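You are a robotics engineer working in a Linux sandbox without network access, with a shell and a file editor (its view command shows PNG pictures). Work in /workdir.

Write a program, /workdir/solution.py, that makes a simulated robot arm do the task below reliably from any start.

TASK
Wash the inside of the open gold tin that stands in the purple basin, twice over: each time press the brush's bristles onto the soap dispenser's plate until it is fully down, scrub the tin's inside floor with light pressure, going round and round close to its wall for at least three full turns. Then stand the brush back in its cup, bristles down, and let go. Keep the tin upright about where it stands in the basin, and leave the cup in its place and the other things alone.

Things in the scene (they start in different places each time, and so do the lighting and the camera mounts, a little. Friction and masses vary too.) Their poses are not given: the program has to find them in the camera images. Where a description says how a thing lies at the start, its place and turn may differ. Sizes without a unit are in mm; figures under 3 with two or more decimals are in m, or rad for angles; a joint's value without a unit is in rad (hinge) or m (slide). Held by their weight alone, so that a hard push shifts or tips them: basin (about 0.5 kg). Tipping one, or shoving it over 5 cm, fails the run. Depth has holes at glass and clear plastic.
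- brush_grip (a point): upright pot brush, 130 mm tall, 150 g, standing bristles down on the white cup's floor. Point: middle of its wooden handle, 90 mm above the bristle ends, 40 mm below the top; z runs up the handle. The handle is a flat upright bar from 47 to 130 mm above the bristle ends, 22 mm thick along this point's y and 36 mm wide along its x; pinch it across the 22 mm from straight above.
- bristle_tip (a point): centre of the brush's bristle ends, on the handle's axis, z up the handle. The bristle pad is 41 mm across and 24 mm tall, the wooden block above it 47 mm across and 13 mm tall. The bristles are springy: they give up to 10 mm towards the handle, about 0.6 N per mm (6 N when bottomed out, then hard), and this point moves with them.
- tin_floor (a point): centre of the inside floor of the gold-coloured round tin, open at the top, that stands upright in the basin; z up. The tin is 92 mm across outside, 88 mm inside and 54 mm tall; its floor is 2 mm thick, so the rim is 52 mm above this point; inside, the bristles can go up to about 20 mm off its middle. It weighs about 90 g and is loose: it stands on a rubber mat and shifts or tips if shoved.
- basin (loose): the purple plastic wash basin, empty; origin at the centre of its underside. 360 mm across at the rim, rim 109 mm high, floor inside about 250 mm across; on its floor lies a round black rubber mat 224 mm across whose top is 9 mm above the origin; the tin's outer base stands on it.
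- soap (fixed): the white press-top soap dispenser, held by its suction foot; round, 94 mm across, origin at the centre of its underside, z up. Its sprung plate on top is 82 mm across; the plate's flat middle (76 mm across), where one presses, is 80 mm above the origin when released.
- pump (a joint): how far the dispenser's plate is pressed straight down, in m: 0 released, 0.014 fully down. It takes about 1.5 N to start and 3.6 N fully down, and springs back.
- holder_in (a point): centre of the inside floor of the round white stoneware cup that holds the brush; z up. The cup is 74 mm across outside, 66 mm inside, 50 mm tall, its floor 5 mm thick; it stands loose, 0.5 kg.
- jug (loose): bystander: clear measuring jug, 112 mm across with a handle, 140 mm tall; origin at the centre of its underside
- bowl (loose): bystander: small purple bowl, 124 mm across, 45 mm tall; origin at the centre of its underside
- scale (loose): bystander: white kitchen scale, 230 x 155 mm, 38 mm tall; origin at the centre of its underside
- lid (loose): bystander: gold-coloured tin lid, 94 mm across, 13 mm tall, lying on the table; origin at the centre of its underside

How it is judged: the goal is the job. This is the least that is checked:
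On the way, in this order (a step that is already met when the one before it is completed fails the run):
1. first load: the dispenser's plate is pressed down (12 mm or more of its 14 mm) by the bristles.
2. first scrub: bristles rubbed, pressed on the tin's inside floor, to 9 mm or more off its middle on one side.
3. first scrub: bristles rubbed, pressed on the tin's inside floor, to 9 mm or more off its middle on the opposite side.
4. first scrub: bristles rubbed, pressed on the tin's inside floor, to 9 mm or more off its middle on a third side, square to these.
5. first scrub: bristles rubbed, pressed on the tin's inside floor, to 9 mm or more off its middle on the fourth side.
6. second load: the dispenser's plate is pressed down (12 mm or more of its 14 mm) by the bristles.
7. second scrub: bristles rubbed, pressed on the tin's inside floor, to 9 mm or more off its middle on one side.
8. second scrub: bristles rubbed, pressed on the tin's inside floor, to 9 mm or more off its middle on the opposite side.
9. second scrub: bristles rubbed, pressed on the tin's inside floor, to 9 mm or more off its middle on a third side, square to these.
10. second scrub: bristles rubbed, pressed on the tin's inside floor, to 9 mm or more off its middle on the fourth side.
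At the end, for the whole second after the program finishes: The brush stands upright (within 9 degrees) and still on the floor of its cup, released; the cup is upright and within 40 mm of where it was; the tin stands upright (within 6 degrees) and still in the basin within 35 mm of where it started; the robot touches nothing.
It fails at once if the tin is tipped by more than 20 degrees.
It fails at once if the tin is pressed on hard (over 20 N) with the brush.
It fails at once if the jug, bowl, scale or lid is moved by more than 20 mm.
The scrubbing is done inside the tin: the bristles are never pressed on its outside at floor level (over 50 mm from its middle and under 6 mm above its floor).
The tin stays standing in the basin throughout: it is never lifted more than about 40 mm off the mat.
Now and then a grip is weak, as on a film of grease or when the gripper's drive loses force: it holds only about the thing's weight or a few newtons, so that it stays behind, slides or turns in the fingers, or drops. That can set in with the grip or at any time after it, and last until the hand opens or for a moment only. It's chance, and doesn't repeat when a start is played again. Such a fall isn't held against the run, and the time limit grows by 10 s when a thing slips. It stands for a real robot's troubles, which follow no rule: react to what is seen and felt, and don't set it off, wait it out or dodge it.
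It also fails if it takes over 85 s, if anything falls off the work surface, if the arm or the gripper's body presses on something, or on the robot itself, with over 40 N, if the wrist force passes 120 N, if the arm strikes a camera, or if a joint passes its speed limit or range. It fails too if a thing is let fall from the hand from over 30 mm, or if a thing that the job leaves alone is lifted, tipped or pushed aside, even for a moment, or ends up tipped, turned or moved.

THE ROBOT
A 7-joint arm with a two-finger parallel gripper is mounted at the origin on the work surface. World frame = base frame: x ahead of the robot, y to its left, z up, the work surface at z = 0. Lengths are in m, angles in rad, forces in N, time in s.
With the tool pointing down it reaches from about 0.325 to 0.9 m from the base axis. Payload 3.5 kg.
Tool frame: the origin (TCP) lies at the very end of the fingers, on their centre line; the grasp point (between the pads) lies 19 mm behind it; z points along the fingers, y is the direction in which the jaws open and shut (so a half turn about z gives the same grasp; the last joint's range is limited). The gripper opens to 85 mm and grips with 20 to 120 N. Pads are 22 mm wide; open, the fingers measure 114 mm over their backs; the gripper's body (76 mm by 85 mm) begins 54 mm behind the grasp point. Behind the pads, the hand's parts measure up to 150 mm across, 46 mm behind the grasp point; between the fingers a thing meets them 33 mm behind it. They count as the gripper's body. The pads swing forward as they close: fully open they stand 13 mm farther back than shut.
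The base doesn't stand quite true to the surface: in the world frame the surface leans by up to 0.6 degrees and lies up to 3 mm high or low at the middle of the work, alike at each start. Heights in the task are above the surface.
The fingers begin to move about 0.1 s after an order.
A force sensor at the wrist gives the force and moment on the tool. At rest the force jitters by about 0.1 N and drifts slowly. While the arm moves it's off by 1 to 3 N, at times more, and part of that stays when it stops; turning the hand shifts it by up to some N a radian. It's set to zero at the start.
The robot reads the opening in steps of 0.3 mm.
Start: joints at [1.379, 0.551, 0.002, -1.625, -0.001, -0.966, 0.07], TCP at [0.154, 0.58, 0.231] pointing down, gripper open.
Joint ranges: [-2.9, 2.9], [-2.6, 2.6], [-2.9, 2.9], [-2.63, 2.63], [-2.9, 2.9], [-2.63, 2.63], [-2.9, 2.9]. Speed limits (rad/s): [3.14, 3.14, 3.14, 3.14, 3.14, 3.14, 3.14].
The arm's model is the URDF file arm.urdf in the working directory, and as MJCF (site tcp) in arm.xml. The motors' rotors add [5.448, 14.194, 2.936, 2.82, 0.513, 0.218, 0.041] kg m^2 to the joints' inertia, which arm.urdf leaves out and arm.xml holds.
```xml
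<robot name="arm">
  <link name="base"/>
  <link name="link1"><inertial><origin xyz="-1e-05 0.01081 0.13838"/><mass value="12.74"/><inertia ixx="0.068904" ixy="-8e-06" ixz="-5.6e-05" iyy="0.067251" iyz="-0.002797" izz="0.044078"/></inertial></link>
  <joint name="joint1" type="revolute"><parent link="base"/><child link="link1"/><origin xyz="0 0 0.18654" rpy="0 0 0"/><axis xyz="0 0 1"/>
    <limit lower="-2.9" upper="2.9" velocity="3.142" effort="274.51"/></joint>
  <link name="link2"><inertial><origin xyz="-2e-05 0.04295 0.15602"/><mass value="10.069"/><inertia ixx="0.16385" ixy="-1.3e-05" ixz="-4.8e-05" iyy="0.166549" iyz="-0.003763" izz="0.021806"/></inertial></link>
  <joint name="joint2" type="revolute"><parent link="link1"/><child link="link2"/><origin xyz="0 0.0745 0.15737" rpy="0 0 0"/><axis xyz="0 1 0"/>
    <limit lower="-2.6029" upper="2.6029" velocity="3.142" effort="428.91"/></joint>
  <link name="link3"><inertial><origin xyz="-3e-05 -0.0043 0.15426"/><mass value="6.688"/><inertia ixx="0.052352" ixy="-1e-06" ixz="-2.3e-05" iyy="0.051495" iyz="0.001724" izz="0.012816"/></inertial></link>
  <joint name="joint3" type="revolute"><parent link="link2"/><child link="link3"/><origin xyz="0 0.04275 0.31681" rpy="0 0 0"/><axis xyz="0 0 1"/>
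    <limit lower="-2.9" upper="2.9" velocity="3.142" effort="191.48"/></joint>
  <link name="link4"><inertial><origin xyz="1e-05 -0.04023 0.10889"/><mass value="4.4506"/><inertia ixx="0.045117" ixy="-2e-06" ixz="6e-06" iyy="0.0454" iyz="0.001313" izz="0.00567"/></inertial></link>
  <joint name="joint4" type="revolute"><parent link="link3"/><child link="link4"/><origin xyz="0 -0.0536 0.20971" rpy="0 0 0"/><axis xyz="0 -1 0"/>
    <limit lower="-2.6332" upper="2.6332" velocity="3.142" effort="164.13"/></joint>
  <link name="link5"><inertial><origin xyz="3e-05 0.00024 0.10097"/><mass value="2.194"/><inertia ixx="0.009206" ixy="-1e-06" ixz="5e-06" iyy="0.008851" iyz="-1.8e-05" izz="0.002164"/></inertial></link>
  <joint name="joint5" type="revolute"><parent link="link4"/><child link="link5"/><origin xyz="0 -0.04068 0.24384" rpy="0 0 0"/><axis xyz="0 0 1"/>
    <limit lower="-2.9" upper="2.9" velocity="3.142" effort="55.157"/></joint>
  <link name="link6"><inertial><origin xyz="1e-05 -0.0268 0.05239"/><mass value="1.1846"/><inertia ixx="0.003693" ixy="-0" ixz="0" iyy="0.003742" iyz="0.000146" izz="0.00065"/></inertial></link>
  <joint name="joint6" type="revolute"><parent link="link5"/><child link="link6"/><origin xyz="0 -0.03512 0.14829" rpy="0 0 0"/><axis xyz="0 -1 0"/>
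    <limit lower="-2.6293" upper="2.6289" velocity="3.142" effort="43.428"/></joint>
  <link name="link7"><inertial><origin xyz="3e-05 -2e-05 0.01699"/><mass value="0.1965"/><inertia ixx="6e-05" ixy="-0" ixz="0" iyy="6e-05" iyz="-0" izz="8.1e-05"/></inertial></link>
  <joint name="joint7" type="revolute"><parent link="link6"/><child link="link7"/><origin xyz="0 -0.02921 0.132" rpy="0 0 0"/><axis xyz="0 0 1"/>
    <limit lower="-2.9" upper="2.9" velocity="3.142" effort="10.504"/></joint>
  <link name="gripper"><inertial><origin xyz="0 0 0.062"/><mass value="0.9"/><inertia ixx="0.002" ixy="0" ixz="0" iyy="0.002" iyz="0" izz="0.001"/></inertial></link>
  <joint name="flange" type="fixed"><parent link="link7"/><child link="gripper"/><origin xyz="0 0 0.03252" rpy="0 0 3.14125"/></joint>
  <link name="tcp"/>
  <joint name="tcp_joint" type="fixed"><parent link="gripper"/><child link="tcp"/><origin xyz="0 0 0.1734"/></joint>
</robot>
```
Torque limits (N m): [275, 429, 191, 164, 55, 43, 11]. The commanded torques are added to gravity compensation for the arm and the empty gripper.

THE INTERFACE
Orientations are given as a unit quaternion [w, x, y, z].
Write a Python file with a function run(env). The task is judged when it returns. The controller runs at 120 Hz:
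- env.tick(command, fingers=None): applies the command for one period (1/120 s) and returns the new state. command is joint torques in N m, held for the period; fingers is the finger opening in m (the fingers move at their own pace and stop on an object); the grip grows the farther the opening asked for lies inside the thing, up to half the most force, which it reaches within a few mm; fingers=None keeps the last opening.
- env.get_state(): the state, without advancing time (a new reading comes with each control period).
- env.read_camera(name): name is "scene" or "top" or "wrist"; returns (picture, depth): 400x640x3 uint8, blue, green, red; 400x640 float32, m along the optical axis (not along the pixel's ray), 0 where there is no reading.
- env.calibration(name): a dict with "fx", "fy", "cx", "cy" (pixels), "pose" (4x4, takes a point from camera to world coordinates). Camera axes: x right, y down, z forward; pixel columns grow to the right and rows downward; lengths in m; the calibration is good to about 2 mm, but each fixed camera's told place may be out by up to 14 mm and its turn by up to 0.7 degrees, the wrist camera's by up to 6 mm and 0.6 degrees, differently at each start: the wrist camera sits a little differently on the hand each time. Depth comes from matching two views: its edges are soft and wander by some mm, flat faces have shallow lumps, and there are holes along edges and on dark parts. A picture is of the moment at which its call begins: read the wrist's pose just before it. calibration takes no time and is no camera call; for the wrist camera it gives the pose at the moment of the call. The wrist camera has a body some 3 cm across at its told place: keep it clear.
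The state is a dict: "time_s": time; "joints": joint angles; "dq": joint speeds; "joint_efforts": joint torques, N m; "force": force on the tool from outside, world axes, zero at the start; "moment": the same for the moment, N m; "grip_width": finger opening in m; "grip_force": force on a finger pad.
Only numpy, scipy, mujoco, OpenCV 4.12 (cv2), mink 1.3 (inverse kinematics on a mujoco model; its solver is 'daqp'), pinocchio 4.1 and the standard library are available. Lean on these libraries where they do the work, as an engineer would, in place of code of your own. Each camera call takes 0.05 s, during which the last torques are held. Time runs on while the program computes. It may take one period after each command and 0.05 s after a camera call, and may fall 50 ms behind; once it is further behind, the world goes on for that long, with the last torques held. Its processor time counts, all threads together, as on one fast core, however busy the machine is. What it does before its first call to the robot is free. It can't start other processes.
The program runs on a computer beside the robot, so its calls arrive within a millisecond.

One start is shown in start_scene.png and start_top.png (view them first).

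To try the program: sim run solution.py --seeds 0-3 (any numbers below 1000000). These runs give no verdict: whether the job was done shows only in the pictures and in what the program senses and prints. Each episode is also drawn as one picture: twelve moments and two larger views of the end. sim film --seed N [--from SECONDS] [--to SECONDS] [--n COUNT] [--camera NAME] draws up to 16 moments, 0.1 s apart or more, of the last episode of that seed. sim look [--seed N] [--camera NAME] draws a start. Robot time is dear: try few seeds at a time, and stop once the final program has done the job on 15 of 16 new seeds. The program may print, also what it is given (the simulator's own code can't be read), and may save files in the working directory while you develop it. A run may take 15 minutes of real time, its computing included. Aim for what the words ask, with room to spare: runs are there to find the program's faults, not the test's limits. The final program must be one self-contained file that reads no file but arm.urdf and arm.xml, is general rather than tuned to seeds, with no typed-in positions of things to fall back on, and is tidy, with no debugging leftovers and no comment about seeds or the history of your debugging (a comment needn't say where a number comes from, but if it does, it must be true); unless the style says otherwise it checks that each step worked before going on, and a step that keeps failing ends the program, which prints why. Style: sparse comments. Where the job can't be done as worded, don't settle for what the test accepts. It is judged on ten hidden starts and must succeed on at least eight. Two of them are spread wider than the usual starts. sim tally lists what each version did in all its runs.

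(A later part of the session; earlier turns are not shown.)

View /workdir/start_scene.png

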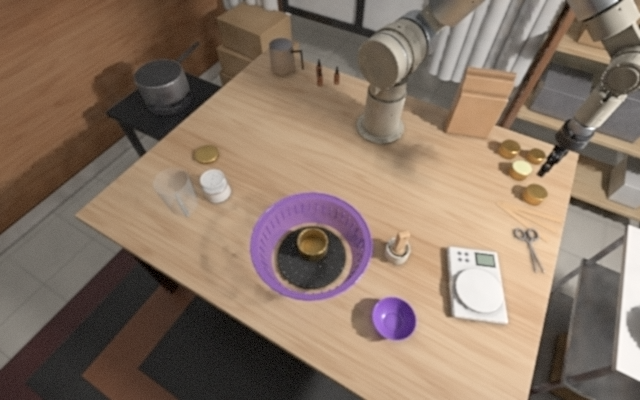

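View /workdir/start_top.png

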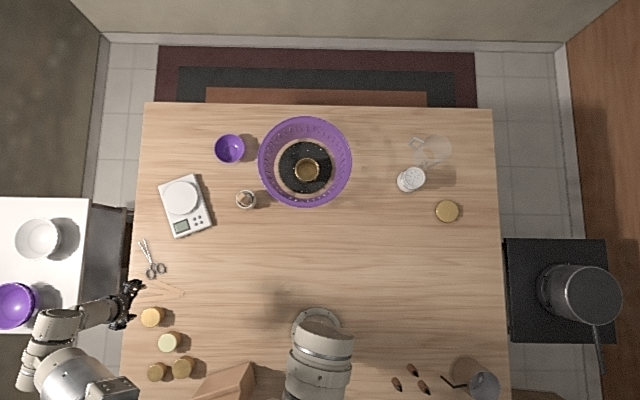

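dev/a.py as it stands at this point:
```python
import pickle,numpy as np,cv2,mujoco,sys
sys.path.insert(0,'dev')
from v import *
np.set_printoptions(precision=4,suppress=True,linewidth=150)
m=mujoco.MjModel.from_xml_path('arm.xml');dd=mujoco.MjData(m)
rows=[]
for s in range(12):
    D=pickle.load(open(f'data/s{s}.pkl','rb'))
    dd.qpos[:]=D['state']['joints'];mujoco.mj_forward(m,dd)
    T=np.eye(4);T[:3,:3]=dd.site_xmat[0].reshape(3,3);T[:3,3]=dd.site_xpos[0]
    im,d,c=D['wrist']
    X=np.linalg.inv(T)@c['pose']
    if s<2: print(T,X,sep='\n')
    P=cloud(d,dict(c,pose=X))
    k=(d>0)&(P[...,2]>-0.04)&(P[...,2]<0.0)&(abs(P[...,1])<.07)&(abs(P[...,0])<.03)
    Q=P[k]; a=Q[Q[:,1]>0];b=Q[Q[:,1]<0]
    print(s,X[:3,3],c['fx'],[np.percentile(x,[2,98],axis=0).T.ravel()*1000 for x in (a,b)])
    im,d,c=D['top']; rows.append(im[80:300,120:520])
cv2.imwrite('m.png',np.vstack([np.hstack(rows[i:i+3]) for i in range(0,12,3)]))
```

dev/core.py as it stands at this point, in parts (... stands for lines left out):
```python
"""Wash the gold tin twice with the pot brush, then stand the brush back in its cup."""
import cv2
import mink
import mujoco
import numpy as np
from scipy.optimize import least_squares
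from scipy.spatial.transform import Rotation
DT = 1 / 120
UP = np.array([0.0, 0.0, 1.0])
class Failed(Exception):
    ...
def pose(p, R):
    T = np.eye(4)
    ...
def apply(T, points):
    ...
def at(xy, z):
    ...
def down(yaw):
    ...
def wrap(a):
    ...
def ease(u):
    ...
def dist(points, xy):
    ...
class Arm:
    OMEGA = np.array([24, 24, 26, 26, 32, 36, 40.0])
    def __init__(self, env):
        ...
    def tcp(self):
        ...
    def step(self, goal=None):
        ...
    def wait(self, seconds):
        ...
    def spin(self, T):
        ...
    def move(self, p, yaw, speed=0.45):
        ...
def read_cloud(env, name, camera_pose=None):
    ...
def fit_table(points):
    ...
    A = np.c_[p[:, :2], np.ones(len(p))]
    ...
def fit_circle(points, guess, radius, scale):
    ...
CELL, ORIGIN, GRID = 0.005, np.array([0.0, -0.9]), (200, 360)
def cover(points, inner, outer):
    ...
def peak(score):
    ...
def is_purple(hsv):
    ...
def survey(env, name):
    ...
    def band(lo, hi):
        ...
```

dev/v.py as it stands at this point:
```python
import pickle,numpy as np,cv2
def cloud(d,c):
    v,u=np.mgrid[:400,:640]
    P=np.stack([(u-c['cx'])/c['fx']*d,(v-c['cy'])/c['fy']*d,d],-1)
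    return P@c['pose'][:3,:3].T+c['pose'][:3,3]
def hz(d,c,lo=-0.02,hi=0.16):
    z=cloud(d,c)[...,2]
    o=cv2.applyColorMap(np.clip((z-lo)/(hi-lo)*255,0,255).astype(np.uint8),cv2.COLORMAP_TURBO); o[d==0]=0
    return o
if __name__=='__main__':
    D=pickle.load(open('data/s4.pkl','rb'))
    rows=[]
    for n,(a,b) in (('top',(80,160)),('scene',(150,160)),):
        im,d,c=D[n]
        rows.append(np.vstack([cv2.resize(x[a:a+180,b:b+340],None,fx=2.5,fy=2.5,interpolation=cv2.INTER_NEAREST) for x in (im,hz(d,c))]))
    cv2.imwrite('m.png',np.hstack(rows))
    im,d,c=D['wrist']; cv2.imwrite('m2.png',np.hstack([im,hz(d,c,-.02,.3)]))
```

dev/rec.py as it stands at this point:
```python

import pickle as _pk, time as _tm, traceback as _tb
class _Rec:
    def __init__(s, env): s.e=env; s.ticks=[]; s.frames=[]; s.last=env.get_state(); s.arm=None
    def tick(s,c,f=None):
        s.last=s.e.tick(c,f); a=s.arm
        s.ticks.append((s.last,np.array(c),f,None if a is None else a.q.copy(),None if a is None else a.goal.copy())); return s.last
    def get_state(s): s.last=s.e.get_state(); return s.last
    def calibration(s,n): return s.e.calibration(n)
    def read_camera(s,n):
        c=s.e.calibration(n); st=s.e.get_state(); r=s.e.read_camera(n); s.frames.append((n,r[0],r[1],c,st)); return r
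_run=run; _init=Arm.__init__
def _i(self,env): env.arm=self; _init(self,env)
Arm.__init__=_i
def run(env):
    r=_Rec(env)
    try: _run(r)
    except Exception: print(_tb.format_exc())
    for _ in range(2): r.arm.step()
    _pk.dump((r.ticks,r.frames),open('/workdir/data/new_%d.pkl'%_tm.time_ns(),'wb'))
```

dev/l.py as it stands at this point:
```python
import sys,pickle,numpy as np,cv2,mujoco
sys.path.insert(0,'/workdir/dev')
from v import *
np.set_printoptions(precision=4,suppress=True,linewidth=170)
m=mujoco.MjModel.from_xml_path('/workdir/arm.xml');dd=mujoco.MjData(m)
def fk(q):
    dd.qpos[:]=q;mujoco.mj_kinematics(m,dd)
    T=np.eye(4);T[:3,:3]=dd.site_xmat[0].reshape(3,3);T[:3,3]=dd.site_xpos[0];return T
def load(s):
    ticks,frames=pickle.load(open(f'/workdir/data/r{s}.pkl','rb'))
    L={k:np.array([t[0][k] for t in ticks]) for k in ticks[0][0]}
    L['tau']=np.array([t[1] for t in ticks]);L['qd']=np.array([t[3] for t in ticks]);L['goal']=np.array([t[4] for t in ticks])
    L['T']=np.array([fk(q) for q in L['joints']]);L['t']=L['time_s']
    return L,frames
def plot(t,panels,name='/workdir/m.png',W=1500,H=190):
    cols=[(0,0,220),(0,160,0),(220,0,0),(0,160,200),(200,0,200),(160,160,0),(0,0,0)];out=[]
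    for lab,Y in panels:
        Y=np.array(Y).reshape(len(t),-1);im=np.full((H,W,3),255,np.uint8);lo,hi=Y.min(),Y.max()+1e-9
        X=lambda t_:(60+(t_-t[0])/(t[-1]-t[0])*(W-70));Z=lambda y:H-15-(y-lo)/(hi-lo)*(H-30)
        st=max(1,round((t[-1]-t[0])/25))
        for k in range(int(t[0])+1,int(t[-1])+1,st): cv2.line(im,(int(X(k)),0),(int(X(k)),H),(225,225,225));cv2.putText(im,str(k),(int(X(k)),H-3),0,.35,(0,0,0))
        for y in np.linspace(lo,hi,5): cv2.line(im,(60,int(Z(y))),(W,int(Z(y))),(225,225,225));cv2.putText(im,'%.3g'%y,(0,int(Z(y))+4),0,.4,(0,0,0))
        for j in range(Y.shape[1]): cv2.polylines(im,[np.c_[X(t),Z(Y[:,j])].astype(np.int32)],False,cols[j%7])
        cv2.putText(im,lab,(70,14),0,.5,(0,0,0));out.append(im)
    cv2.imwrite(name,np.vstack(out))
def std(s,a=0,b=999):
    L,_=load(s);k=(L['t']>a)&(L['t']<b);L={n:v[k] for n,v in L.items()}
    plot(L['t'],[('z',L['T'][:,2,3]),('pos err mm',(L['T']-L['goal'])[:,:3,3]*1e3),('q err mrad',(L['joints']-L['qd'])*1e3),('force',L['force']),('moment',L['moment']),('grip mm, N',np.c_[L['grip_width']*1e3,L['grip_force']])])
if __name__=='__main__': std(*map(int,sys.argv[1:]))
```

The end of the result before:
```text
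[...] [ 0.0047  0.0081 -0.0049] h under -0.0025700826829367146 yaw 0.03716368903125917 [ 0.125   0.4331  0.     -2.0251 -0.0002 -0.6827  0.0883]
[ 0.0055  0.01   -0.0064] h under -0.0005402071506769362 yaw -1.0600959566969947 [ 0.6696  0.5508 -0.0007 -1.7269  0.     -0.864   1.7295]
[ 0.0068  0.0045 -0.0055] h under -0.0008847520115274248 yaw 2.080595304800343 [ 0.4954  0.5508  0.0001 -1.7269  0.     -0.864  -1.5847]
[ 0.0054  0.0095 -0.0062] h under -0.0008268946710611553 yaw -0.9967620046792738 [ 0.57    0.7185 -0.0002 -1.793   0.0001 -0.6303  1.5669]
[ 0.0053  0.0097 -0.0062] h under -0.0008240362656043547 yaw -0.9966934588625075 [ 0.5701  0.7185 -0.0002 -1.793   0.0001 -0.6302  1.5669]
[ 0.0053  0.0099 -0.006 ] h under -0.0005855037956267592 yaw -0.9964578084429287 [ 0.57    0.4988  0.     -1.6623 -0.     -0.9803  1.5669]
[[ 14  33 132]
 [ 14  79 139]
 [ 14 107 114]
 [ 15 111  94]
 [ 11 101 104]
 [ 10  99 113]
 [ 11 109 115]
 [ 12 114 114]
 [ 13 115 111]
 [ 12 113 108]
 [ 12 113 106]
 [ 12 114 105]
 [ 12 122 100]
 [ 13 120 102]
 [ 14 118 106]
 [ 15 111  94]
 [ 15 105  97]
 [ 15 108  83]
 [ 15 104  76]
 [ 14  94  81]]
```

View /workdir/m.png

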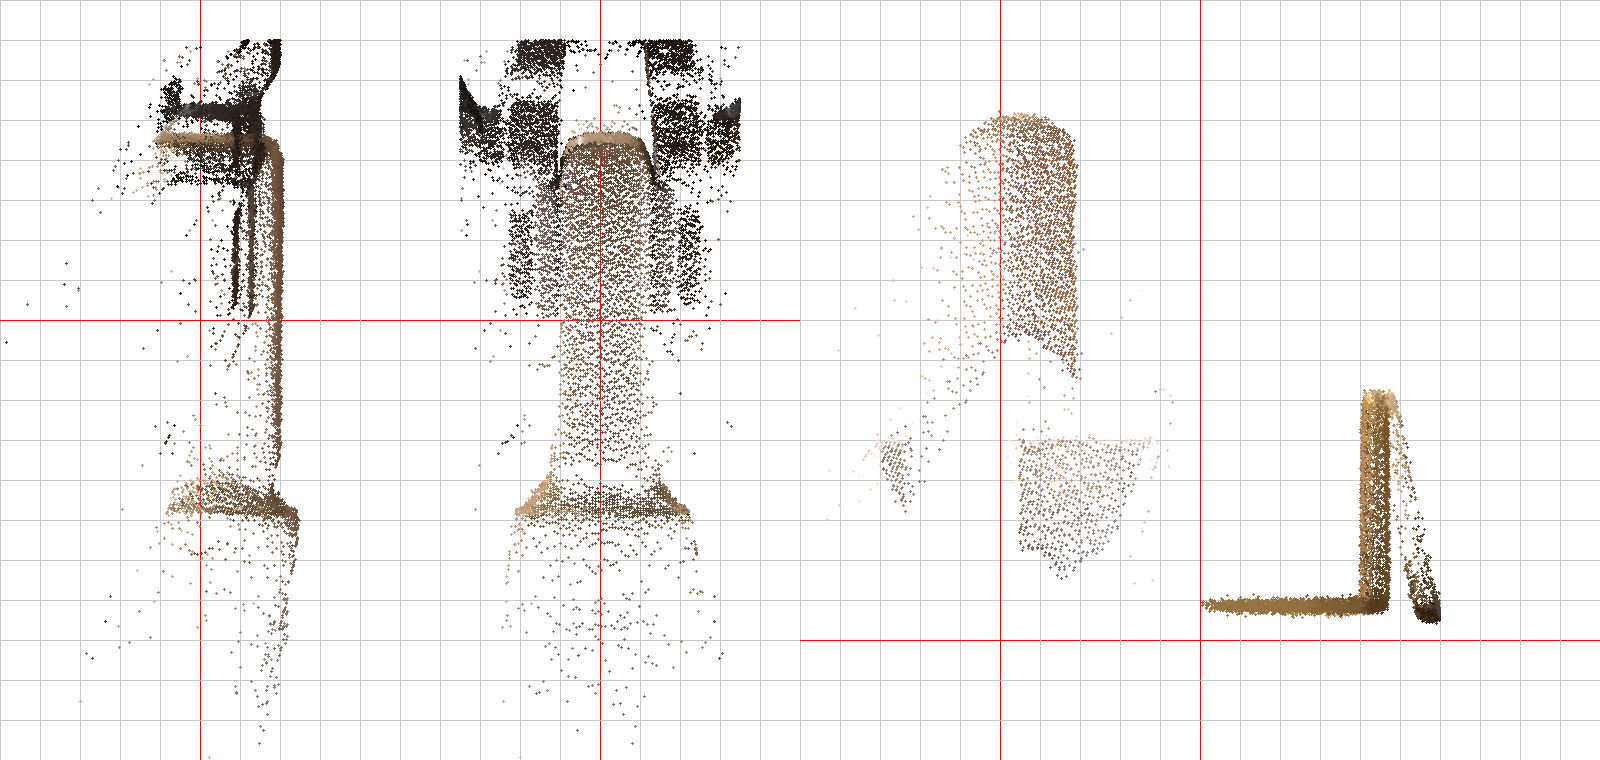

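```bash
cd /workdir; cat > solution.py <<'E'
"""Wash the gold tin twice with the pot brush, then stand the brush back in its cup."""
from collections import deque
from itertools import product

import cv2
import mink
import mujoco
import numpy as np
from scipy.cluster.hierarchy import fclusterdata
from scipy.optimize import least_squares
from scipy.spatial.transform import Rotation

DT = 1 / 120
UP = np.array([0.0, 0.0, 1.0])
ATTEMPTS = 4

BRISTLE_STIFFNESS = 600.0
BRUSH_WEIGHT = 1.5
CARRY_HEIGHT = 0.16  # of the bristle ends: clears the jug
GRIP_HEIGHT = 0.085  # of the fingertips up the brush: its top stays clear of the palm
SCRUB_FORCE = 3.0
SCRUB_RADIUS = 0.017
SCRUB_TURNS = 3.25
TURN_TIME = 1.5


class Failed(Exception):
    """The job cannot go on."""


class Retry(Exception):
    """A step did not work; the brush is taken up afresh and the step repeated."""


# ---------------------------------------------------------------- geometry

def pose(p, R):
    T = np.eye(4)
    T[:3, :3], T[:3, 3] = R, p
    return T


def apply(T, points):
    return points @ T[:3, :3].T + T[:3, 3]


def local(T, points):
    return (points - T[:3, 3]) @ T[:3, :3]


def shifted(T, offset):
    return pose(T[:3, 3] + offset, T[:3, :3])


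def raised(T, z):
    return shifted(T, max(0.0, z - T[2, 3]) * UP)


def turn(rotvec):
    return Rotation.from_rotvec(rotvec).as_matrix()


def down(yaw):
    return turn(yaw * UP) @ np.diag([1.0, -1.0, -1.0])


def at(xy, z):
    return np.array([xy[0], xy[1], z])


def dist(points, xy):
    return np.hypot(points[..., 0] - xy[0], points[..., 1] - xy[1])


def tilt(axis):
    return np.arccos(np.clip(axis[2], -1, 1))


def ease(u):
    u = min(max(u, 0.0), 1.0)
    return u ** 3 * (10 - 15 * u + 6 * u * u)


def box_distance(excess):
    """Signed distance to a box, from each point's excess over the half sizes."""
    return np.linalg.norm(np.maximum(excess, 0), axis=1) + np.minimum(excess.max(1), 0)


def thin(points, cell):
    key = np.round(points / cell).astype(np.int64) @ [1 << 40, 1 << 20, 1]
    return points[np.unique(key, return_index=True)[1]]


# ---------------------------------------------------------------- arm

class Arm:
    BANDWIDTH = np.array([24, 24, 26, 26, 32, 36, 40.0])

    def __init__(self, env):
        self.env = env
        self.model = mujoco.MjModel.from_xml_path("arm.xml")
        self.model.opt.gravity[:] = 0
        self.model.opt.disableflags |= mujoco.mjtDisableBit.mjDSBL_CONSTRAINT
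        self.data = mujoco.MjData(self.model)
        self.config = mink.Configuration(self.model)
        self.task = mink.FrameTask("tcp", "site", position_cost=1.0, orientation_cost=0.5)
        self.elbow = mink.PostureTask(self.model, cost=[0, 0, 0.003, 0, 0, 0, 0])
        self.limits = [mink.ConfigurationLimit(self.model, min_distance_from_limits=0.06)]
        self.state = env.get_state()
        self.q, self.dq = self.state["joints"].copy(), np.zeros(7)
        self.integral = np.zeros(7)
        self.opening = None
        self.forces = deque([np.zeros(3)], maxlen=6)
        self.bias = np.zeros(3)

    def fk(self, q):
        self.data.qpos[:] = q
        mujoco.mj_kinematics(self.model, self.data)
        return pose(self.data.site_xpos[0], self.data.site_xmat[0].reshape(3, 3))

    @property
    def goal(self):
        return self.fk(self.q)

    @property
    def force(self):
        return np.mean(self.forces, 0) - self.bias

    def ik_step(self, q, T):
        self.config.update(q)
        self.task.set_target(mink.SE3.from_matrix(T))
        self.elbow.set_target(q)
        return mink.solve_ik(self.config, [self.task, self.elbow], 1.0, "daqp", 1e-7, limits=self.limits)

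    def solve(self, T, q):
        for _ in range(30):
            step = self.ik_step(q, T)
            size = np.abs(step).max()
            q = q + step / max(1.0, size / 0.5)
            if size < 1e-4:
                break
        reached = np.abs(self.fk(q) - T).max() < 5e-4
        return q if reached and 0.2 < abs(q[5]) < 2.1 else None

    def plan(self, poses):
        """Joints for the first pose, from which the others can be reached along straight lines."""
        heading = np.arctan2(poses[0][1, 3], poses[0][0, 3])
        seeds = [np.array([heading, 0.5, 0, -1.8, 0, -0.85, spin]) for spin in (0, -1.8, 1.8)]
        for seed in sorted(seeds, key=lambda s: abs(s[6] - self.q[6])):
            first = q = self.solve(poses[0], seed)
            for T in poses[1:]:
                if q is not None:
                    previous, q = q, self.solve(T, q)
                    if q is not None and np.abs(q - previous).max() > 0.8:
                        q = None
            if q is not None:
                return first
        return None

    def servo(self, q, dq):
        """One control period of computed-torque control towards the joints q."""
        error = q - dq * DT - self.state["joints"]
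        self.integral = np.clip(self.integral + 6 * error * DT, -0.01, 0.01)
        d, w = self.data, self.BANDWIDTH
        d.qpos[:], d.qvel[:] = self.state["joints"], dq
        d.qacc[:] = (np.clip((dq - self.dq) / DT, -12, 12) + w ** 2 * (error + self.integral)
                     + 1.6 * w * (self.dq - self.state["dq"]))
        mujoco.mj_inverse(self.model, d)
        self.q, self.dq = q, dq
        self.state = self.env.tick(d.qfrc_inverse.copy(), self.opening)
        self.forces.append(self.state["force"])

    def wait(self, seconds):
        for _ in range(round(seconds / DT)):
            self.servo(self.q, np.zeros(7))

    def tare(self):
        self.wait(0.2)
        self.bias = np.mean(self.forces, 0)

    def brake(self):
        for share in np.linspace(1, 0, 3 + int(np.abs(self.dq).max() * 30)).reshape(-1, 1)[1:] * self.dq:
            self.servo(self.q + share * DT, share)

    def follow(self, joints_at, duration, stop=None):
        """Track joints_at(t); returns False if stop() cut the motion short."""
        self.state = self.env.get_state()
        start, t = self.state["time_s"], 0.0
        while t < duration:
            before, t = t, self.state["time_s"] - start + DT
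            dq = (joints_at(min(t, duration)) - self.q) / (t - before)
            dq /= max(1.0, np.abs(dq).max() / 2.6)
            self.servo(self.q + dq * (t - before), dq)
            if stop and stop():
                self.brake()
                return False
        return True

    def trace(self, pose_at, duration, stop=None):
        return self.follow(lambda t: self.q + self.ik_step(self.q, pose_at(t)), duration, stop)

    def line(self, B, speed=0.25, stop=None):
        A = self.goal
        offset = B[:3, 3] - A[:3, 3]
        rotvec = Rotation.from_matrix(B[:3, :3] @ A[:3, :3].T).as_rotvec()
        length, angle = np.linalg.norm(offset), np.linalg.norm(rotvec)
        if length < 2e-4 and angle < 2e-3:
            return True
        duration = max(0.25, length / speed, 2.0 * length ** 0.5, angle / 0.7, angle ** 0.5)

        def pose_at(t):
            u = ease(t / duration)
            return pose(A[:3, 3] + u * offset, turn(u * rotvec) @ A[:3, :3])
        return self.trace(pose_at, duration, stop)

    def swing(self, q, stop=None):
        start = self.q
        length = np.linalg.norm(self.fk(q)[:3, 3] - self.goal[:3, 3])
        angle = np.abs(q - start).max()
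        duration = max(0.25, length / 0.45, 2.1 * length ** 0.5, angle / 1.3, angle ** 0.5)
        return self.follow(lambda t: start + ease(t / duration) * (q - start), duration, stop)

    def press(self, force, depth, speed):
        """Creep down until the tool is pushed up by the force; False if it never is."""
        A = self.goal

        def pose_at(t):
            return shifted(A, -speed * (t - 0.08 * (1 - np.exp(-t / 0.08))) * UP)
        return not self.trace(pose_at, depth / speed + 0.08, lambda: self.force[2] > force)

    def fingers(self, opening):
        self.opening = opening
        widths = deque(maxlen=10)
        self.wait(0.15)
        for _ in range(120):
            self.wait(DT)
            widths.append(self.state["grip_width"])
            if len(widths) == widths.maxlen and np.ptp(widths) < 5e-4:
                break


# ---------------------------------------------------------------- perception

def unproject(cal, u, v, z):
    return np.stack([(u - cal["cx"]) / cal["fx"] * z, (v - cal["cy"]) / cal["fy"] * z, z], 1)


class View:
    """One picture as coloured points in the camera's frame."""

    def __init__(self, env, name):
        self.cal = env.calibration(name)
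        self.picture, self.depth = env.read_camera(name)

    def cloud(self):
        depth = self.depth
        v, u = np.nonzero((depth > 0) & (depth < 1.8))
        hsv = cv2.cvtColor(cv2.blur(self.picture, (3, 3)), cv2.COLOR_BGR2HSV)[v, u]
        kernel = np.ones((3, 3), np.uint8)
        jump = cv2.dilate(depth, kernel) - cv2.erode(np.where(depth > 0, depth, np.float32(9)), kernel)
        return unproject(self.cal, u, v, depth[v, u]), hsv, jump[v, u] < 0.05 * depth[v, u]


def is_purple(hsv):
    return (hsv[:, 0] > 120) & (hsv[:, 0] < 165) & (hsv[:, 1] > 50)


def is_tan(hsv):
    return (hsv[:, 0] > 3) & (hsv[:, 0] < 30) & (hsv[:, 1] > 50) & (hsv[:, 2] > 35)


def fit_table(points):
    """Coefficients of z = a x + b y + c for the work surface."""
    p = points[::7]
    p = p[np.abs(p[:, 2]) < 0.04]
    A = np.c_[p[:, :2], np.ones(len(p))]
    plane = np.array([0, 0, np.median(p[:, 2])])
    for band in (0.015, 0.008, 0.005, 0.003, 0.002):
        keep = np.abs(A @ plane - p[:, 2]) < band
        plane = np.linalg.lstsq(A[keep], p[keep, 2], rcond=None)[0]
    return plane


def heights(points, plane):
    return points[..., 2] - points[..., :2] @ plane[:2] - plane[2]


MAP_CELL, MAP_ORIGIN, MAP_SHAPE = 0.005, np.array([0.0, -0.9]), (200, 360)


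def cover(points, inner, outer):
    """For each cell of a map of the table, the share of a ring around it that the points fill."""
    cells = np.round((points[:, :2] - MAP_ORIGIN) / MAP_CELL).astype(int)
    cells = cells[((cells >= 0) & (cells < MAP_SHAPE)).all(1)]
    filled = np.zeros(MAP_SHAPE, np.float32)
    filled[cells[:, 0], cells[:, 1]] = 1
    n = int(outer / MAP_CELL) + 1
    r = np.hypot(*np.mgrid[-n:n + 1, -n:n + 1]) * MAP_CELL
    ring = ((r >= inner) & (r <= outer)).astype(np.float32)
    return cv2.filter2D(filled, -1, ring / ring.sum(), borderType=cv2.BORDER_CONSTANT)


def peak(score):
    cell = np.unravel_index(np.argmax(score), score.shape)
    return MAP_ORIGIN + MAP_CELL * np.array(cell), float(score[cell])


def in_reach(points):
    reach = dist(points, (0, 0))
    return (reach > 0.25) & (reach < 1.0) & (points[:, 0] > 0.1)


def survey(view):
    """Rough place and match score of each thing, from a fixed camera."""
    p, hsv, _ = view.cloud()
    p = apply(view.cal["pose"], p)
    keep = in_reach(p) & (p[:, 2] > -0.05) & (p[:, 2] < 0.2)
    p, hsv = p[keep], hsv[keep]
    h = heights(p, fit_table(p))
    purple = is_purple(hsv)

    def band(low, high):
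        return (h > low) & (h < high)

    basin = peak(cover(p[purple & band(0.08, 0.125)], 0.168, 0.184))
    off = dist(p, basin[0])
    tin = peak(cover(p[(off < 0.12) & ~purple & band(0.028, 0.075)], 0.038, 0.049))
    outside = (off > 0.185) & ~purple
    plate = p[outside & (hsv[:, 1] < 70) & band(0.068, 0.092)]
    soap = peak(cover(plate, 0, 0.038) - cover(plate, 0.052, 0.07))
    top = p[outside & band(0.11, 0.15)]
    rim = cover(p[outside & band(0.02, 0.06)], 0.025, 0.045)
    cup = peak((cover(top, 0, 0.014) - 3 * cover(top, 0.032, 0.055)) * np.minimum(1, rim / 0.2))
    return dict(basin=basin, tin=tin, soap=soap, cup=cup)


def glass_points(view, basin):
    """The jug gives no depth: columns of its height wherever a fixed camera sees a large hole."""
    holes = cv2.morphologyEx((view.depth == 0).astype(np.uint8), cv2.MORPH_OPEN, np.ones((4, 4), np.uint8))
    v, u = np.nonzero(holes)
    T = view.cal["pose"]
    rays = unproject(view.cal, u, v, np.ones(len(u))) @ T[:3, :3].T
    p = T[:3, 3] + rays * (0.07 - T[2, 3]) / rays[:, 2:]
    p = thin(p[in_reach(p) & (dist(p, basin) > 0.2)], 0.01)
    return np.vstack([p + dz * UP for dz in np.linspace(-0.06, 0.075, 8)])


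def fit_ring(points, guess, inner, outer, eye):
    """Centre of an upright round wall, of which the camera at eye sees the far inside and near outside."""
    points = thin(points, 0.0015)
    centre = guess[:2]
    for scale in (0.008, 0.003, 0.001):
        if len(points) < 40:
            return None
        facing = ((points[:, :2] - centre) * (eye[:2] - points[:, :2])).sum(1) > 0
        radius = np.where(facing, outer, inner)
        centre = least_squares(lambda c: dist(points, c) - radius, centre, loss="cauchy", f_scale=scale).x
    on = points[np.abs(dist(points, centre) - radius) < 0.003, :2] - centre
    sectors = np.unique(np.floor(np.arctan2(on[:, 1], on[:, 0]) / np.radians(15)))
    return centre if len(sectors) >= 9 else None


def brush_distance(p):
    """Signed distance to the brush, in the frame of its bristle tip."""
    r, z = np.hypot(p[:, 0], p[:, 1]), p[:, 2]
    handle = box_distance(np.abs(p - [0, 0, 0.084]) - [0.014, 0.007, 0.042]) - 0.004
    block = box_distance(np.c_[r - 0.0235, np.abs(z - 0.0355) - 0.0115])
    block = np.maximum(block, (r - 0.0235 + z - 0.037) * 0.707)
    bristles = box_distance(np.c_[r - 0.0205, np.abs(z - 0.012) - 0.012])
    return np.minimum(np.minimum(handle, block), bristles)


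def fit_brush(points, starts, axes=np.eye(6)):
    """Best brush pose and its count of matching points; axes are the turns and shifts allowed."""
    middle = 0.08 * UP
    sample = points[::len(points) // 400 + 1]
    best, best_cost = None, np.inf
    for start in starts:
        def moved(x):
            x = x @ axes
            R = turn(x[:3] / 0.05)
            return start @ pose(middle - R @ middle + x[3:], R)

        x = np.zeros(len(axes))
        for scale in (0.004, 0.001):
            fit = least_squares(lambda x: np.r_[brush_distance(local(moved(x), sample)), 0.02 * x], x,
                                loss="cauchy", f_scale=scale, x_scale=0.01, max_nfev=15, ftol=1e-3)
            x = fit.x
        if fit.cost < best_cost:
            best, best_cost = moved(x), fit.cost
    return best, int((np.abs(brush_distance(local(best, points))) < 0.002).sum())


def brush_starts(points):
    """First guesses for a loose brush: standing, or along the points' long direction."""
    top = points[points[:, 2] > np.percentile(points[:, 2], 98) - 0.006].mean(0)
    starts = [pose(top - 0.128 * UP, turn(yaw * UP)) for yaw in np.arange(3) * np.pi / 3]
    long = np.linalg.eigh(np.cov(points.T))[1][:, 2]
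    for axis in (long, -long):
        side = np.cross(UP + 1e-3, axis)
        side /= np.linalg.norm(side)
        R = np.c_[side, np.cross(axis, side), axis]
        end = points.mean(0) + axis * np.percentile((points - points.mean(0)) @ axis, 99)
        starts += [pose(end - 0.13 * axis - 0.008 * UP, R @ turn(roll * UP)) for roll in (0, np.pi / 2)]
    return starts


# ---------------------------------------------------------------- grasps

def hand_clearance(T, opening, obstacles, plane):
    """Least distance from the hand, its camera and the wrist to the obstacles and the table."""
    finger = opening / 2 + 0.008
    boxes = np.array([
        [0, finger, -0.022, 0.011, 0.008, 0.022],
        [0, -finger, -0.022, 0.011, 0.008, 0.022],
        [0, 0, -0.06, 0.018, finger + 0.026, 0.02],
        [0, 0, -0.095, 0.02, 0.066, 0.025],
        [0, 0, -0.135, 0.038, 0.043, 0.062],
        [0.065, 0, -0.145, 0.035, 0.022, 0.022],
        [0, 0, -0.29, 0.06, 0.06, 0.1]])
    signs = np.array(list(product((-1, 1), repeat=3)))
    corners = (boxes[:, None, :3] + signs * boxes[:, None, 3:]).reshape(-1, 3)
    least = heights(apply(T, corners), plane).min()
    p = local(T, obstacles)
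    p = p[(np.abs(p[:, :2]) < 0.12).all(1) & (p[:, 2] < 0.02)]
    if len(p):
        least = min(least, *(box_distance(np.abs(p - b[:3]) - b[3:]).min() for b in boxes))
    return least


def grasps():
    """Tool poses in the brush's frame, with the handle's thickness between the pads and a cost.

    Those of cost 0 come from straight above the handle; the slanted ones serve to pick up a fallen brush.
    """
    for quarter in range(4):
        thickness, half_width = (0.036, 0.011) if quarter % 2 else (0.022, 0.018)
        facing = down(quarter * np.pi / 2)
        yield pose(GRIP_HEIGHT * UP, facing), thickness, float(quarter % 2)
        for slant, depth in product(np.radians([-80, -68, -56, -44, -30, 30, 44, 56, 68, 80]), (0.012, 0.006, 0)):
            R = facing @ turn([0, slant, 0])
            along = min(0.04, (0.047 - depth - half_width * abs(np.sin(slant))) / np.cos(slant))
            cost = 1 + abs(slant) - 25 * depth + 0.25 * (slant > 0)
            yield pose((0.13 - along) * UP + depth * R[:, 2], R), thickness, cost


# ---------------------------------------------------------------- the job

class Job:
    def __init__(self, env):
        self.env = env
        self.arm = Arm(env)
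        self.mount = np.linalg.inv(self.arm.goal) @ env.calibration("wrist")["pose"]
        self.plane = np.zeros(3)
        self.hold = None  # the brush's pose in the tool frame while it is held
        self.thickness = 0.0

    def say(self, text):
        print(f"{self.arm.state['time_s']:5.1f} s  {text}")

    def level(self, xy, height):
        return at(xy, xy[:2] @ self.plane[:2] + self.plane[2] + height)

    # ---- looking

    def snap(self):
        self.arm.wait(0.1)
        tool = self.arm.fk(self.arm.state["joints"])
        view = View(self.env, "wrist")
        view.tool = tool
        view.raw, view.hsv, view.smooth = view.cloud()
        self.place(view)
        return view

    def place(self, view):
        view.eye = apply(view.tool, self.mount[:3, 3])
        view.in_tool = apply(self.mount, view.raw)
        view.points = apply(view.tool, view.in_tool)
        view.height = heights(view.points, self.plane)

    def look(self, xy, spin=0.0, height=0.2, back=0.06):
        arm = self.arm
        R = down(np.arctan2(xy[1], xy[0]) + spin)
        xy = xy[:2] * np.clip(dist(xy, (0, 0)), 0.36, 0.82) / dist(xy, (0, 0))
        q = arm.plan([pose(at(xy, height) - back * R[:, 0], R)])
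        if q is None:
            raise Failed("a place to look from is out of reach")
        arm.line(raised(arm.goal, 0.19))
        arm.swing(q)
        return self.snap()

    def ring(self, view, guess, inner, outer, low, high):
        keep = (view.height > low) & (view.height < high) & (dist(view.points, guess) < outer + 0.035)
        return fit_ring(view.points[keep & ~is_purple(view.hsv)], guess, inner, outer, view.eye)

    def find_tin(self, view, guess):
        centre = self.ring(view, guess, 0.044, 0.046, 0.03, 0.068)
        return None if centre is None else self.level(centre, 0.011)

    def find_cup(self, view, guess):
        keep = (view.height > 0.042) & (view.height < 0.056) & (dist(view.points, guess) < 0.075)
        keep &= (view.hsv[:, 1] < 70) & ~is_purple(view.hsv)
        centre = fit_ring(view.points[keep], guess, 0.0345, 0.0355, view.eye)
        return None if centre is None else self.level(centre, 0.005)

    def find_soap(self, view, guess):
        keep = (np.abs(view.height - 0.08) < 0.007) & (dist(view.points, guess) < 0.09) & ~is_purple(view.hsv)
        plate = view.points[keep]
        centre, score = peak(cover(plate, 0, 0.04))
        if score < 0.7:
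            return None
        plate = thin(plate[dist(plate, centre) < 0.05], 0.002)
        centre = cv2.minEnclosingCircle(plate[:, :2].astype(np.float32) * 1000)[0]
        return at(np.array(centre) / 1000, np.median(plate[:, 2]))

    def handle_top(self, view, guess):
        keep = (np.abs(view.height - 0.133) < 0.015) & (dist(view.points, guess) < 0.05) & view.smooth
        p = view.points[keep & ~is_purple(view.hsv)]
        if len(p) < 100:
            raise Failed("the brush is not seen in its cup")
        p = p[p[:, 2] > np.percentile(p[:, 2], 90) - 0.003]
        return np.percentile(p[:, :2], [3, 97], axis=0).mean(0)

    def calibrate(self, views, guess):
        """Correct the wrist camera's mount from two views half a turn apart, in which its errors are opposed."""
        to_tool = views[0].tool[:3, :3].T
        planes = [fit_table(v.points) for v in views]
        lean = np.r_[(planes[1] - planes[0])[:2] / 2, 0]
        self.mount[:3, :3] = turn(to_tool @ np.cross(lean, UP)) @ self.mount[:3, :3]
        for view in views:
            self.place(view)
        tops = [self.handle_top(v, guess) for v in views]
        self.mount[:3, 3] += to_tool @ at((tops[1] - tops[0]) / 2, 0)

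    def brush_points(self, view):
        """Wood-coloured points that belong neither to the hand nor to a known thing."""
        p, h, t = view.points, view.height, view.in_tool
        keep = view.smooth & is_tan(view.hsv) & (h > 0.018)
        between = (np.abs(t[:, 1]) < self.arm.state["grip_width"] / 2 - 0.002) & (t[:, 2] > -0.058)
        keep &= (t[:, 2] > 0.004) | between
        p, h = p[keep], h[keep]
        known = (np.abs(dist(p, self.tin) - 0.045) < 0.007) & (h < 0.068)
        known |= (np.abs(dist(p, self.cup) - 0.035) < 0.006) & (h < 0.054)
        known |= (dist(p, self.soap) < 0.052) & (h < 0.085)
        return thin(p[~known], 0.0015)

    def locate_all(self):
        views = [View(self.env, name) for name in ("top", "scene")]
        top, scene = map(survey, views)
        rough = {}
        for name, least in dict(basin=0.12, tin=0.25, soap=0.5, cup=0.4).items():
            rough[name], score = top[name] if top[name][1] > least else scene[name]
            if score <= least:
                raise Failed(f"the {name} is not found")
        glass = glass_points(views[0], rough["basin"])

        soap, tin = self.look(rough["soap"]), self.look(rough["tin"], back=0.07)
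        cup = [self.look(rough["cup"], spin, back=0.05) for spin in (-np.pi / 2, np.pi / 2)]
        self.calibrate(cup, rough["cup"])
        views = [soap, tin] + cup
        for view in views:
            self.place(view)
        self.plane = fit_table(np.vstack([v.points[::3] for v in views]))
        for view in views:
            view.height = heights(view.points, self.plane)
        self.soap = self.find_soap(soap, rough["soap"])
        self.tin = self.find_tin(tin, rough["tin"])
        self.cup = self.find_cup(cup[0], rough["cup"])
        if self.cup is None:
            self.cup = self.find_cup(cup[1], rough["cup"])
        rim = tin.points[is_purple(tin.hsv) & (np.abs(tin.height - 0.107) < 0.006)]
        self.basin = fit_ring(rim[::5], rough["basin"], 0.176, 0.176, tin.eye)
        for name in ("soap", "tin", "cup", "basin"):
            if getattr(self, name) is None:
                raise Failed(f"the wrist camera does not find the {name}")

        wall = np.array([self.level(self.basin + (0.125 + 0.05 * u) * np.array([np.cos(a), np.sin(a)]), 0.109 * u)
                         for u in np.linspace(0, 1, 12) for a in np.linspace(0, 2 * np.pi, 120)])
        seen = np.vstack([self.solid_points(v) for v in views])
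        seen = seen[(dist(seen, self.cup) > 0.028) & (dist(seen, self.tin) > 0.06)]
        self.scenery = thin(np.vstack([seen, wall, glass]), 0.006)
        self.last_seen = self.cup
        return cup[1]

    def solid_points(self, view):
        keep = view.smooth & (view.height > 0.006) & (view.height < 0.15) & (view.in_tool[:, 2] > 0.01)
        return thin(view.points[keep][::2], 0.005)

    def spot_brush(self, view):
        """Pose of the loose brush in a view, or None."""
        for name, find in (("tin", self.find_tin), ("cup", self.find_cup)):
            if dist(view.eye, getattr(self, name)) < 0.2:
                found = find(view, getattr(self, name))
                if found is not None:
                    setattr(self, name, found)
        points = self.brush_points(view)
        points = points[in_reach(points) & (heights(points, self.plane) < 0.23)]
        coarse = thin(points, 0.008)
        if len(coarse) < 8:
            return None
        labels = fclusterdata(coarse, 0.03, "distance")
        clusters = [coarse[labels == k] for k in np.unique(labels)]
        clusters = [c for c in clusters if len(c) >= 8]
        for cluster in sorted(clusters, key=lambda c: dist(c.mean(0), self.last_seen))[:3]:
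            p = points[((points > cluster.min(0) - 0.008) & (points < cluster.max(0) + 0.008)).all(1)]
            brush, matches = fit_brush(p, brush_starts(p))
            if matches > max(150, 0.6 * len(p)):
                return brush
        return None

    def find_brush(self):
        """Search where the brush was last seen and then farther off; returns its pose and a close view."""
        places = [(self.last_seen, 0.21), (self.last_seen, 0.36), (self.basin, 0.36), (self.soap, 0.36), (self.cup, 0.36)]
        for xy, height in places:
            view = self.look(xy, self.spin(), height, back=0.03)
            brush = self.spot_brush(view)
            if brush is None:
                continue
            self.last_seen = apply(brush, 0.07 * UP)
            if height > 0.3 or dist(view.tool[:3, 3], self.last_seen) > 0.1:
                view = self.look(self.last_seen, self.spin(), 0.21, back=0.03)
                brush = self.spot_brush(view)
            if brush is not None:
                return brush, view
        raise Failed("the brush is lost")

    def spin(self):
        return np.clip(-self.arm.q[6], -2.2, 2.2)

    # ---- holding

    def empty(self):
        return self.arm.state["grip_width"] < 0.012

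    def measure_hold(self, view):
        """Update the brush's pose in the hand; returns how far its bristles have moved there."""
        p = local(view.tool, self.brush_points(view))
        p = p[(np.abs(p[:, 1]) < 0.028) & (np.linalg.norm(p, axis=1) < 0.13)]
        if not self.empty() and len(p) > 150:
            jaw, centre = self.hold[1, :3], 0.1 * UP
            axes = np.vstack([np.r_[jaw, 0, 0, 0], np.eye(6)[3:]])
            for angles in ([0], [-0.8, -0.4, 0.4, 0.8]):
                starts = [self.hold @ pose(centre - turn(a * jaw) @ centre, turn(a * jaw)) for a in angles]
                hold, matches = fit_brush(p, starts, axes)
                if matches > 0.65 * len(p):
                    moved = np.linalg.norm(hold[:3, 3] - self.hold[:3, 3])
                    self.hold = hold
                    return moved
        raise Retry("the brush is no longer in the hand")

    def check_hold(self):
        view = self.snap()
        moved = self.measure_hold(view)
        if moved > 0.004:
            raise Retry(f"the brush has moved {moved * 1000:.0f} mm in the fingers")
        return view

    def brush_pose(self):
        return self.arm.goal @ self.hold

    def upright(self, tip, yaw=None):
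        """Tool pose that stands the brush upright with its bristle ends at tip."""
        if yaw is None:
            now = self.brush_pose()
            yaw = np.arctan2(now[1, 0], now[0, 0]) + np.arctan2(tip[1], tip[0]) - np.arctan2(now[1, 3], now[0, 3])
        return pose(tip, turn(yaw * UP)) @ np.linalg.inv(self.hold)

    def carry(self, T, speed=0.25, limit=np.inf):
        """Move in a line with the brush, watching for its loss and for a push beyond the limit."""
        arm = self.arm
        if not arm.line(T, speed, lambda: self.empty() or np.linalg.norm(arm.force) > limit):
            raise Retry("the brush has left the hand" if self.empty() else "the brush has met something")

    def lift(self):
        self.carry(shifted(self.arm.goal, max(0.0, CARRY_HEIGHT - self.brush_pose()[2, 3]) * UP), 0.2)

    def swing_with_brush(self, q):
        if not self.arm.swing(q, self.empty):
            raise Retry("the brush has left the hand")

    def bring_over(self, place):
        """Carry the brush to above a place; returns the view there."""
        if dist(self.brush_pose()[:3, 3], place) > 0.015:
            self.lift()
            self.check_hold()
            q = self.arm.solve(self.upright(at(place, CARRY_HEIGHT)), self.arm.q)
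            if q is None:
                q = self.arm.plan([self.upright(at(place, CARRY_HEIGHT), np.arctan2(place[1], place[0]))])
            if q is None:
                raise Failed("a place is out of reach")
            self.swing_with_brush(q)
        return self.check_hold()

    def lower_onto(self, floor):
        """Bring the bristles to just above a floor and zero the force there."""
        if self.brush_pose()[2, 3] > floor[2] + 0.012:
            self.carry(self.upright(at(floor, self.brush_pose()[2, 3])))
        self.arm.bias = np.mean(self.arm.forces, 0)
        self.carry(self.upright(floor + 0.008 * UP), 0.14, limit=9.0)
        self.check_hold()
        self.arm.tare()

    def release(self):
        arm = self.arm
        self.last_seen = apply(self.brush_pose(), 0.05 * UP)
        self.hold = None
        arm.fingers(self.thickness + 0.024)
        arm.line(shifted(arm.goal, -0.06 * arm.goal[:3, 2]))

    def stand_and_release(self, floor, yaw=None):
        arm = self.arm
        tip = self.brush_pose()[:3, 3]
        arm.line(self.upright(at(floor, max(tip[2], floor[2] + 0.006)), yaw))
        arm.bias = np.mean(arm.forces, 0)
        arm.line(self.upright(floor + 0.006 * UP, yaw), 0.14, lambda: np.linalg.norm(arm.force) > 9)
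        arm.tare()
        arm.press(BRUSH_WEIGHT, 0.012, 0.02)
        self.release()

    def put_down(self):
        """After a mishap, stand the brush on whichever known floor is nearest and let go."""
        try:
            self.measure_hold(self.snap())
        except Retry:
            self.release()
            return
        tip = self.brush_pose()[:3, 3]
        floor = min((self.tin, self.cup, self.soap), key=lambda place: dist(tip, place))
        if dist(tip, floor) > 0.045:
            self.lift()
        self.stand_and_release(floor)

    def choose_grasp(self, brush, view):
        seen = self.solid_points(view)
        seen = seen[brush_distance(local(brush, seen)) > 0.008]
        obstacles = np.vstack([seen, self.scenery])
        obstacles = obstacles[dist(obstacles, brush[:3, 3]) < 0.45]
        now = self.arm.goal
        options = []
        for grasp, thickness, cost in grasps():
            T = brush @ grasp
            if tilt(-T[:3, 2]) < np.radians(56) and abs(T[2, 1]) < 0.72:
                options.append((cost + 0.1 * (1 - T[:3, 0] @ now[:3, 0]), T, thickness, cost == 0))
        for least in (0.004, 0.0):
            for _, T, thickness, proper in sorted(options, key=lambda option: option[0]):
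                before = shifted(T, -0.06 * T[:3, 2])
                path = [raised(before, 0.19), before, T]
                standing = proper and tilt(brush[:3, 2]) < 0.15
                if standing or all(hand_clearance(P, thickness + 0.022, obstacles, self.plane) > least for P in path[::-1]):
                    q = self.arm.plan(path + [raised(T, 0.26)])
                    if q is not None:
                        return q, path, thickness, proper
        raise Failed("the brush lies where the hand cannot take it")

    def pick(self, brush, view):
        """Grasp the loose brush; returns whether the grip is the one from straight above."""
        arm = self.arm
        q, (_, before, T), self.thickness, proper = self.choose_grasp(brush, view)
        arm.opening = self.thickness + 0.022
        arm.swing(q)
        arm.line(before)
        arm.bias = np.mean(arm.forces, 0)
        if not arm.line(T, 0.1, lambda: np.linalg.norm(arm.force) > 10):
            arm.line(shifted(arm.goal, 0.004 * UP))
        arm.fingers(0.0)
        self.hold = np.linalg.inv(arm.goal) @ brush
        if abs(arm.state["grip_width"] - self.thickness) > 0.005:
            self.release()
            raise Retry("the fingers did not close on the handle")
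        self.measure_hold(self.snap())
        return proper

    def right_in_cup(self):
        """With a slanted grip, stand the brush in its cup, from where it can be taken properly."""
        arm = self.arm
        self.carry(raised(arm.goal, 0.26), 0.2)
        self.measure_hold(self.snap())
        obstacles = self.scenery[dist(self.scenery, self.cup) < 0.45]
        options = []
        for yaw in np.arange(16) * np.pi / 8:
            T = self.upright(self.cup, yaw)
            path = [raised(T, 0.26), shifted(T, 0.07 * UP), T, shifted(T, -0.06 * T[:3, 2])]
            room = min(hand_clearance(P, self.thickness + 0.024, obstacles, self.plane) for P in path[2:])
            q = arm.plan(path + [raised(path[-1], 0.19)]) if room > 0.005 else None
            if q is not None:
                way = [arm.fk(arm.q + u * (q - arm.q)) for u in np.linspace(0, 1, 9)]
                low = min(min(P[2, 3], (P @ self.hold)[2, 3]) for P in way)
                cost = np.abs(q - arm.q).max() + 60 * max(0, 0.025 - room) + 100 * max(0, 0.15 - low)
                options.append((cost, q, yaw))
        if not options:
            raise Failed("there is no room to stand the brush up")
        _, q, yaw = min(options, key=lambda option: option[0])
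        self.swing_with_brush(q)
        self.measure_hold(self.snap())
        self.stand_and_release(self.cup, yaw)

    def fetch(self, view=None):
        for _ in range(ATTEMPTS):
            brush = self.spot_brush(view) if view else None
            if brush is None:
                brush, view = self.find_brush()
            if self.pick(brush, view):
                self.say("brush in hand")
                return
            self.right_in_cup()
            view = None
        raise Failed("the brush cannot be stood up")

    # ---- steps

    def load(self):
        arm = self.arm
        self.bring_over(self.soap)
        self.lower_onto(self.soap)
        pressed = arm.press(7.5, 0.045, 0.025)
        view = self.snap()
        r = dist(view.points, self.soap)
        plate = view.points[(r > 0.026) & (r < 0.036) & (view.height > 0.05) & (view.height < 0.09), 2]
        stroke = self.soap[2] - np.median(plate) if len(plate) > 30 else 0.0
        if not pressed or stroke < 0.012:
            raise Retry("the plate did not go fully down")
        self.say(f"plate pressed {stroke * 1000:.1f} mm with {arm.force[2]:.1f} N")
        self.loaded_view = view

    def scrub(self):
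        arm = self.arm
        view = self.bring_over(self.tin)
        found = self.find_tin(view, self.tin)
        if found is not None:
            self.say(f"tin {1000 * (found - self.tin)}")
            self.tin = found
        self.lower_onto(self.tin)
        if not arm.press(SCRUB_FORCE - 0.5, 0.02, 0.02):
            raise Retry("the tin's floor is not felt")
        arm.wait(0.2)
        squeeze = self.tin[2] - self.brush_pose()[2, 3]
        wanted = squeeze + (SCRUB_FORCE - arm.force[2]) / BRISTLE_STIFFNESS
        self.say(f"squeeze {squeeze * 1000:.1f} wanted {wanted * 1000:.1f}")
        arm.line(shifted(arm.goal, (squeeze - np.clip(wanted, 0.003, 0.007)) * UP))

        centre, ramp = arm.goal, 0.6 * TURN_TIME
        duration = SCRUB_TURNS * TURN_TIME + 2 * ramp

        def pose_at(t):
            radius = SCRUB_RADIUS * ease(min(t, duration - t) / ramp)
            angle = 2 * np.pi * t / TURN_TIME
            return shifted(centre, radius * np.array([np.cos(angle), np.sin(angle), 0]))
        if not arm.trace(pose_at, duration, lambda: self.empty() or np.linalg.norm(arm.force) > 12):
            raise Retry("the scrubbing met too much resistance")
        self.check_hold()
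        self.say(f"scrubbed {SCRUB_TURNS} turns, pressing with {arm.force[2]:.1f} N")

    def stow(self):
        view = self.bring_over(self.cup)
        found = self.find_cup(view, self.cup)
        if found is not None:
            self.say(f"cup {1000 * (found - self.cup)}")
            self.cup = found
        self.lower_onto(self.cup)
        if not self.arm.press(BRUSH_WEIGHT, 0.018, 0.02):
            raise Retry("the cup's floor is not felt")
        self.release()
        brush = self.spot_brush(self.look(self.cup, self.spin(), back=0.03))
        if brush is None or tilt(brush[:3, 2]) > 0.1 or np.linalg.norm(brush[:3, 3] - self.cup) > 0.02:
            raise Retry("the brush does not stand in its cup")
        self.say(f"brush stands in its cup {1000 * (brush[:3, 3] - self.cup)} {tilt(brush[:3, 2])}")

    def run(self):
        view = self.locate_all()
        for step in (self.load, self.scrub, self.load, self.scrub, self.stow):
            mishap = False
            for _ in range(ATTEMPTS):
                try:
                    if mishap and self.hold is not None:
                        self.put_down()
                    if self.hold is None:
                        first, view = view, None
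                        self.fetch(first)
                    step()
                    break
                except Retry as why:
                    self.say(f"{step.__name__}: {why}")
                    mishap = True
            else:
                raise Failed(f"the step '{step.__name__}' keeps failing")


def run(env):
    job = Job(env)
    try:
        job.run()
        job.say("done")
    except Failed as why:
        job.say(f"gave up: {why}")
    job.arm.wait(0.1)
E
sed -i 's/None if a is None else a.goal.copy()/None/' dev/rec.py
sed -i "s/L\['goal'\]=np.array(\[t\[4\] for t in ticks\])/L['goal']=np.array([fk(q) for q in L['qd']])/" dev/l.py
cat > dev/t1.py <<'E'
import sys,time;sys.path[:0]=['dev','.']
from l import *
import solution as S
L,F=load(4)
D=pickle.load(open('data/s4.pkl','rb'))
class E:
    fr=None
    def get_state(s): return s.fr[4] if s.fr else D['state']
    def calibration(s,n): return s.fr[3] if n=='wrist' and s.fr else D[n][2]
    def read_camera(s,n): return s.fr[1:3] if n=='wrist' else D[n][:2]
    def tick(s,*a): return s.get_state()
e=E();j=S.Job(e);order=iter([1,3,4,5])
def look(*a,**k): e.fr=F[next(order)];return j.snap()
j.look=look;m0=j.mount.copy()
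t=time.process_time();v=j.locate_all();print(time.process_time()-t,j.soap,j.tin,j.cup,j.basin,j.plane,len(j.scenery));print(j.mount-m0)
print([S.fit_table(x.points) for x in [v]])
t=time.process_time();b=j.spot_brush(v);print(time.process_time()-t,b)
t=time.process_time();g=j.choose_grasp(b,v);print(time.process_time()-t,g[0])
for i in (2,3,4): e.fr=F[i];t=time.process_time();w=j.snap();t=time.process_time()-t;print(t,j.find_tin(w,j.tin),j.find_cup(w,j.cup))
e.fr=F[7];j.hold=np.linalg.inv(fk(F[7][4]['joints']))@b
for i in (7,8):
    e.fr=F[i];w=j.snap();t=time.process_time();print(j.measure_hold(w),time.process_time()-t,j.hold,j.find_cup(w,j.cup))
a=j.arm
q1=a.plan([S.pose([.36,-.2,.245],S.down(0))]);q2=a.plan([S.pose([.78,.1,.245],S.down(0))]);print([a.fk(q1+u*(q2-q1))[2,3] for u in np.linspace(0,1,5)])
E
OMP_NUM_THREADS=1 python3 dev/t1.py
```

```text
0.501524061 [ 0.46   -0.296   0.0751] [0.5446 0.0173 0.0084] [0.5103 0.2815 0.0041] [0.5252 0.0459] [ 0.0061  0.0072 -0.006 ] 6434
[[-0.     -0.0008  0.0026 -0.003 ]
 [-0.     -0.0002  0.0008 -0.0008]
 [-0.0008  0.0026  0.0008 -0.    ]
 [ 0.      0.      0.      0.    ]]
[array([ 0.0061,  0.0073, -0.006 ])]
0.22646679199999986 [[-0.5849 -0.8082  0.0687  0.5025]
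 [ 0.811  -0.5842  0.0318  0.2726]
 [ 0.0145  0.0743  0.9971  0.0011]
 [ 0.      0.      0.      1.    ]]
0.013601186999999904 [ 0.5533  0.6094  0.0122 -1.6442  0.0035 -0.9631 -1.6343]
0.023065230000000048 [0.5446 0.0167 0.0084] [0.5089 0.2783 0.0041]
0.02196143500000014 [0.5446 0.0173 0.0084] [0.5083 0.2787 0.0041]
0.03054066600000005 None [0.5103 0.2815 0.0041]
0.00352797031848871 0.022508183000000015 [[-0.9986  0.0517  0.0115 -0.0019]
 [ 0.0507  0.9959 -0.0749  0.0047]
 [-0.0153 -0.0742 -0.9971  0.0849]
 [ 0.      0.      0.      1.    ]] [0.5099 0.2811 0.0041]
0.0003318896713558629 0.01620133899999998 [[-0.9985  0.0519  0.0145 -0.0021]
 [ 0.0507  0.9959 -0.0749  0.0049]
 [-0.0183 -0.074  -0.9971  0.0849]
 [ 0.      0.      0.      1.    ]] [0.5095 0.2819 0.0041]
[np.float64(0.24499999999987998), np.float64(0.25711110409327853), np.float64(0.2609336337512872), np.float64(0.25673223815860224), np.float64(0.24499999999990812)]
```

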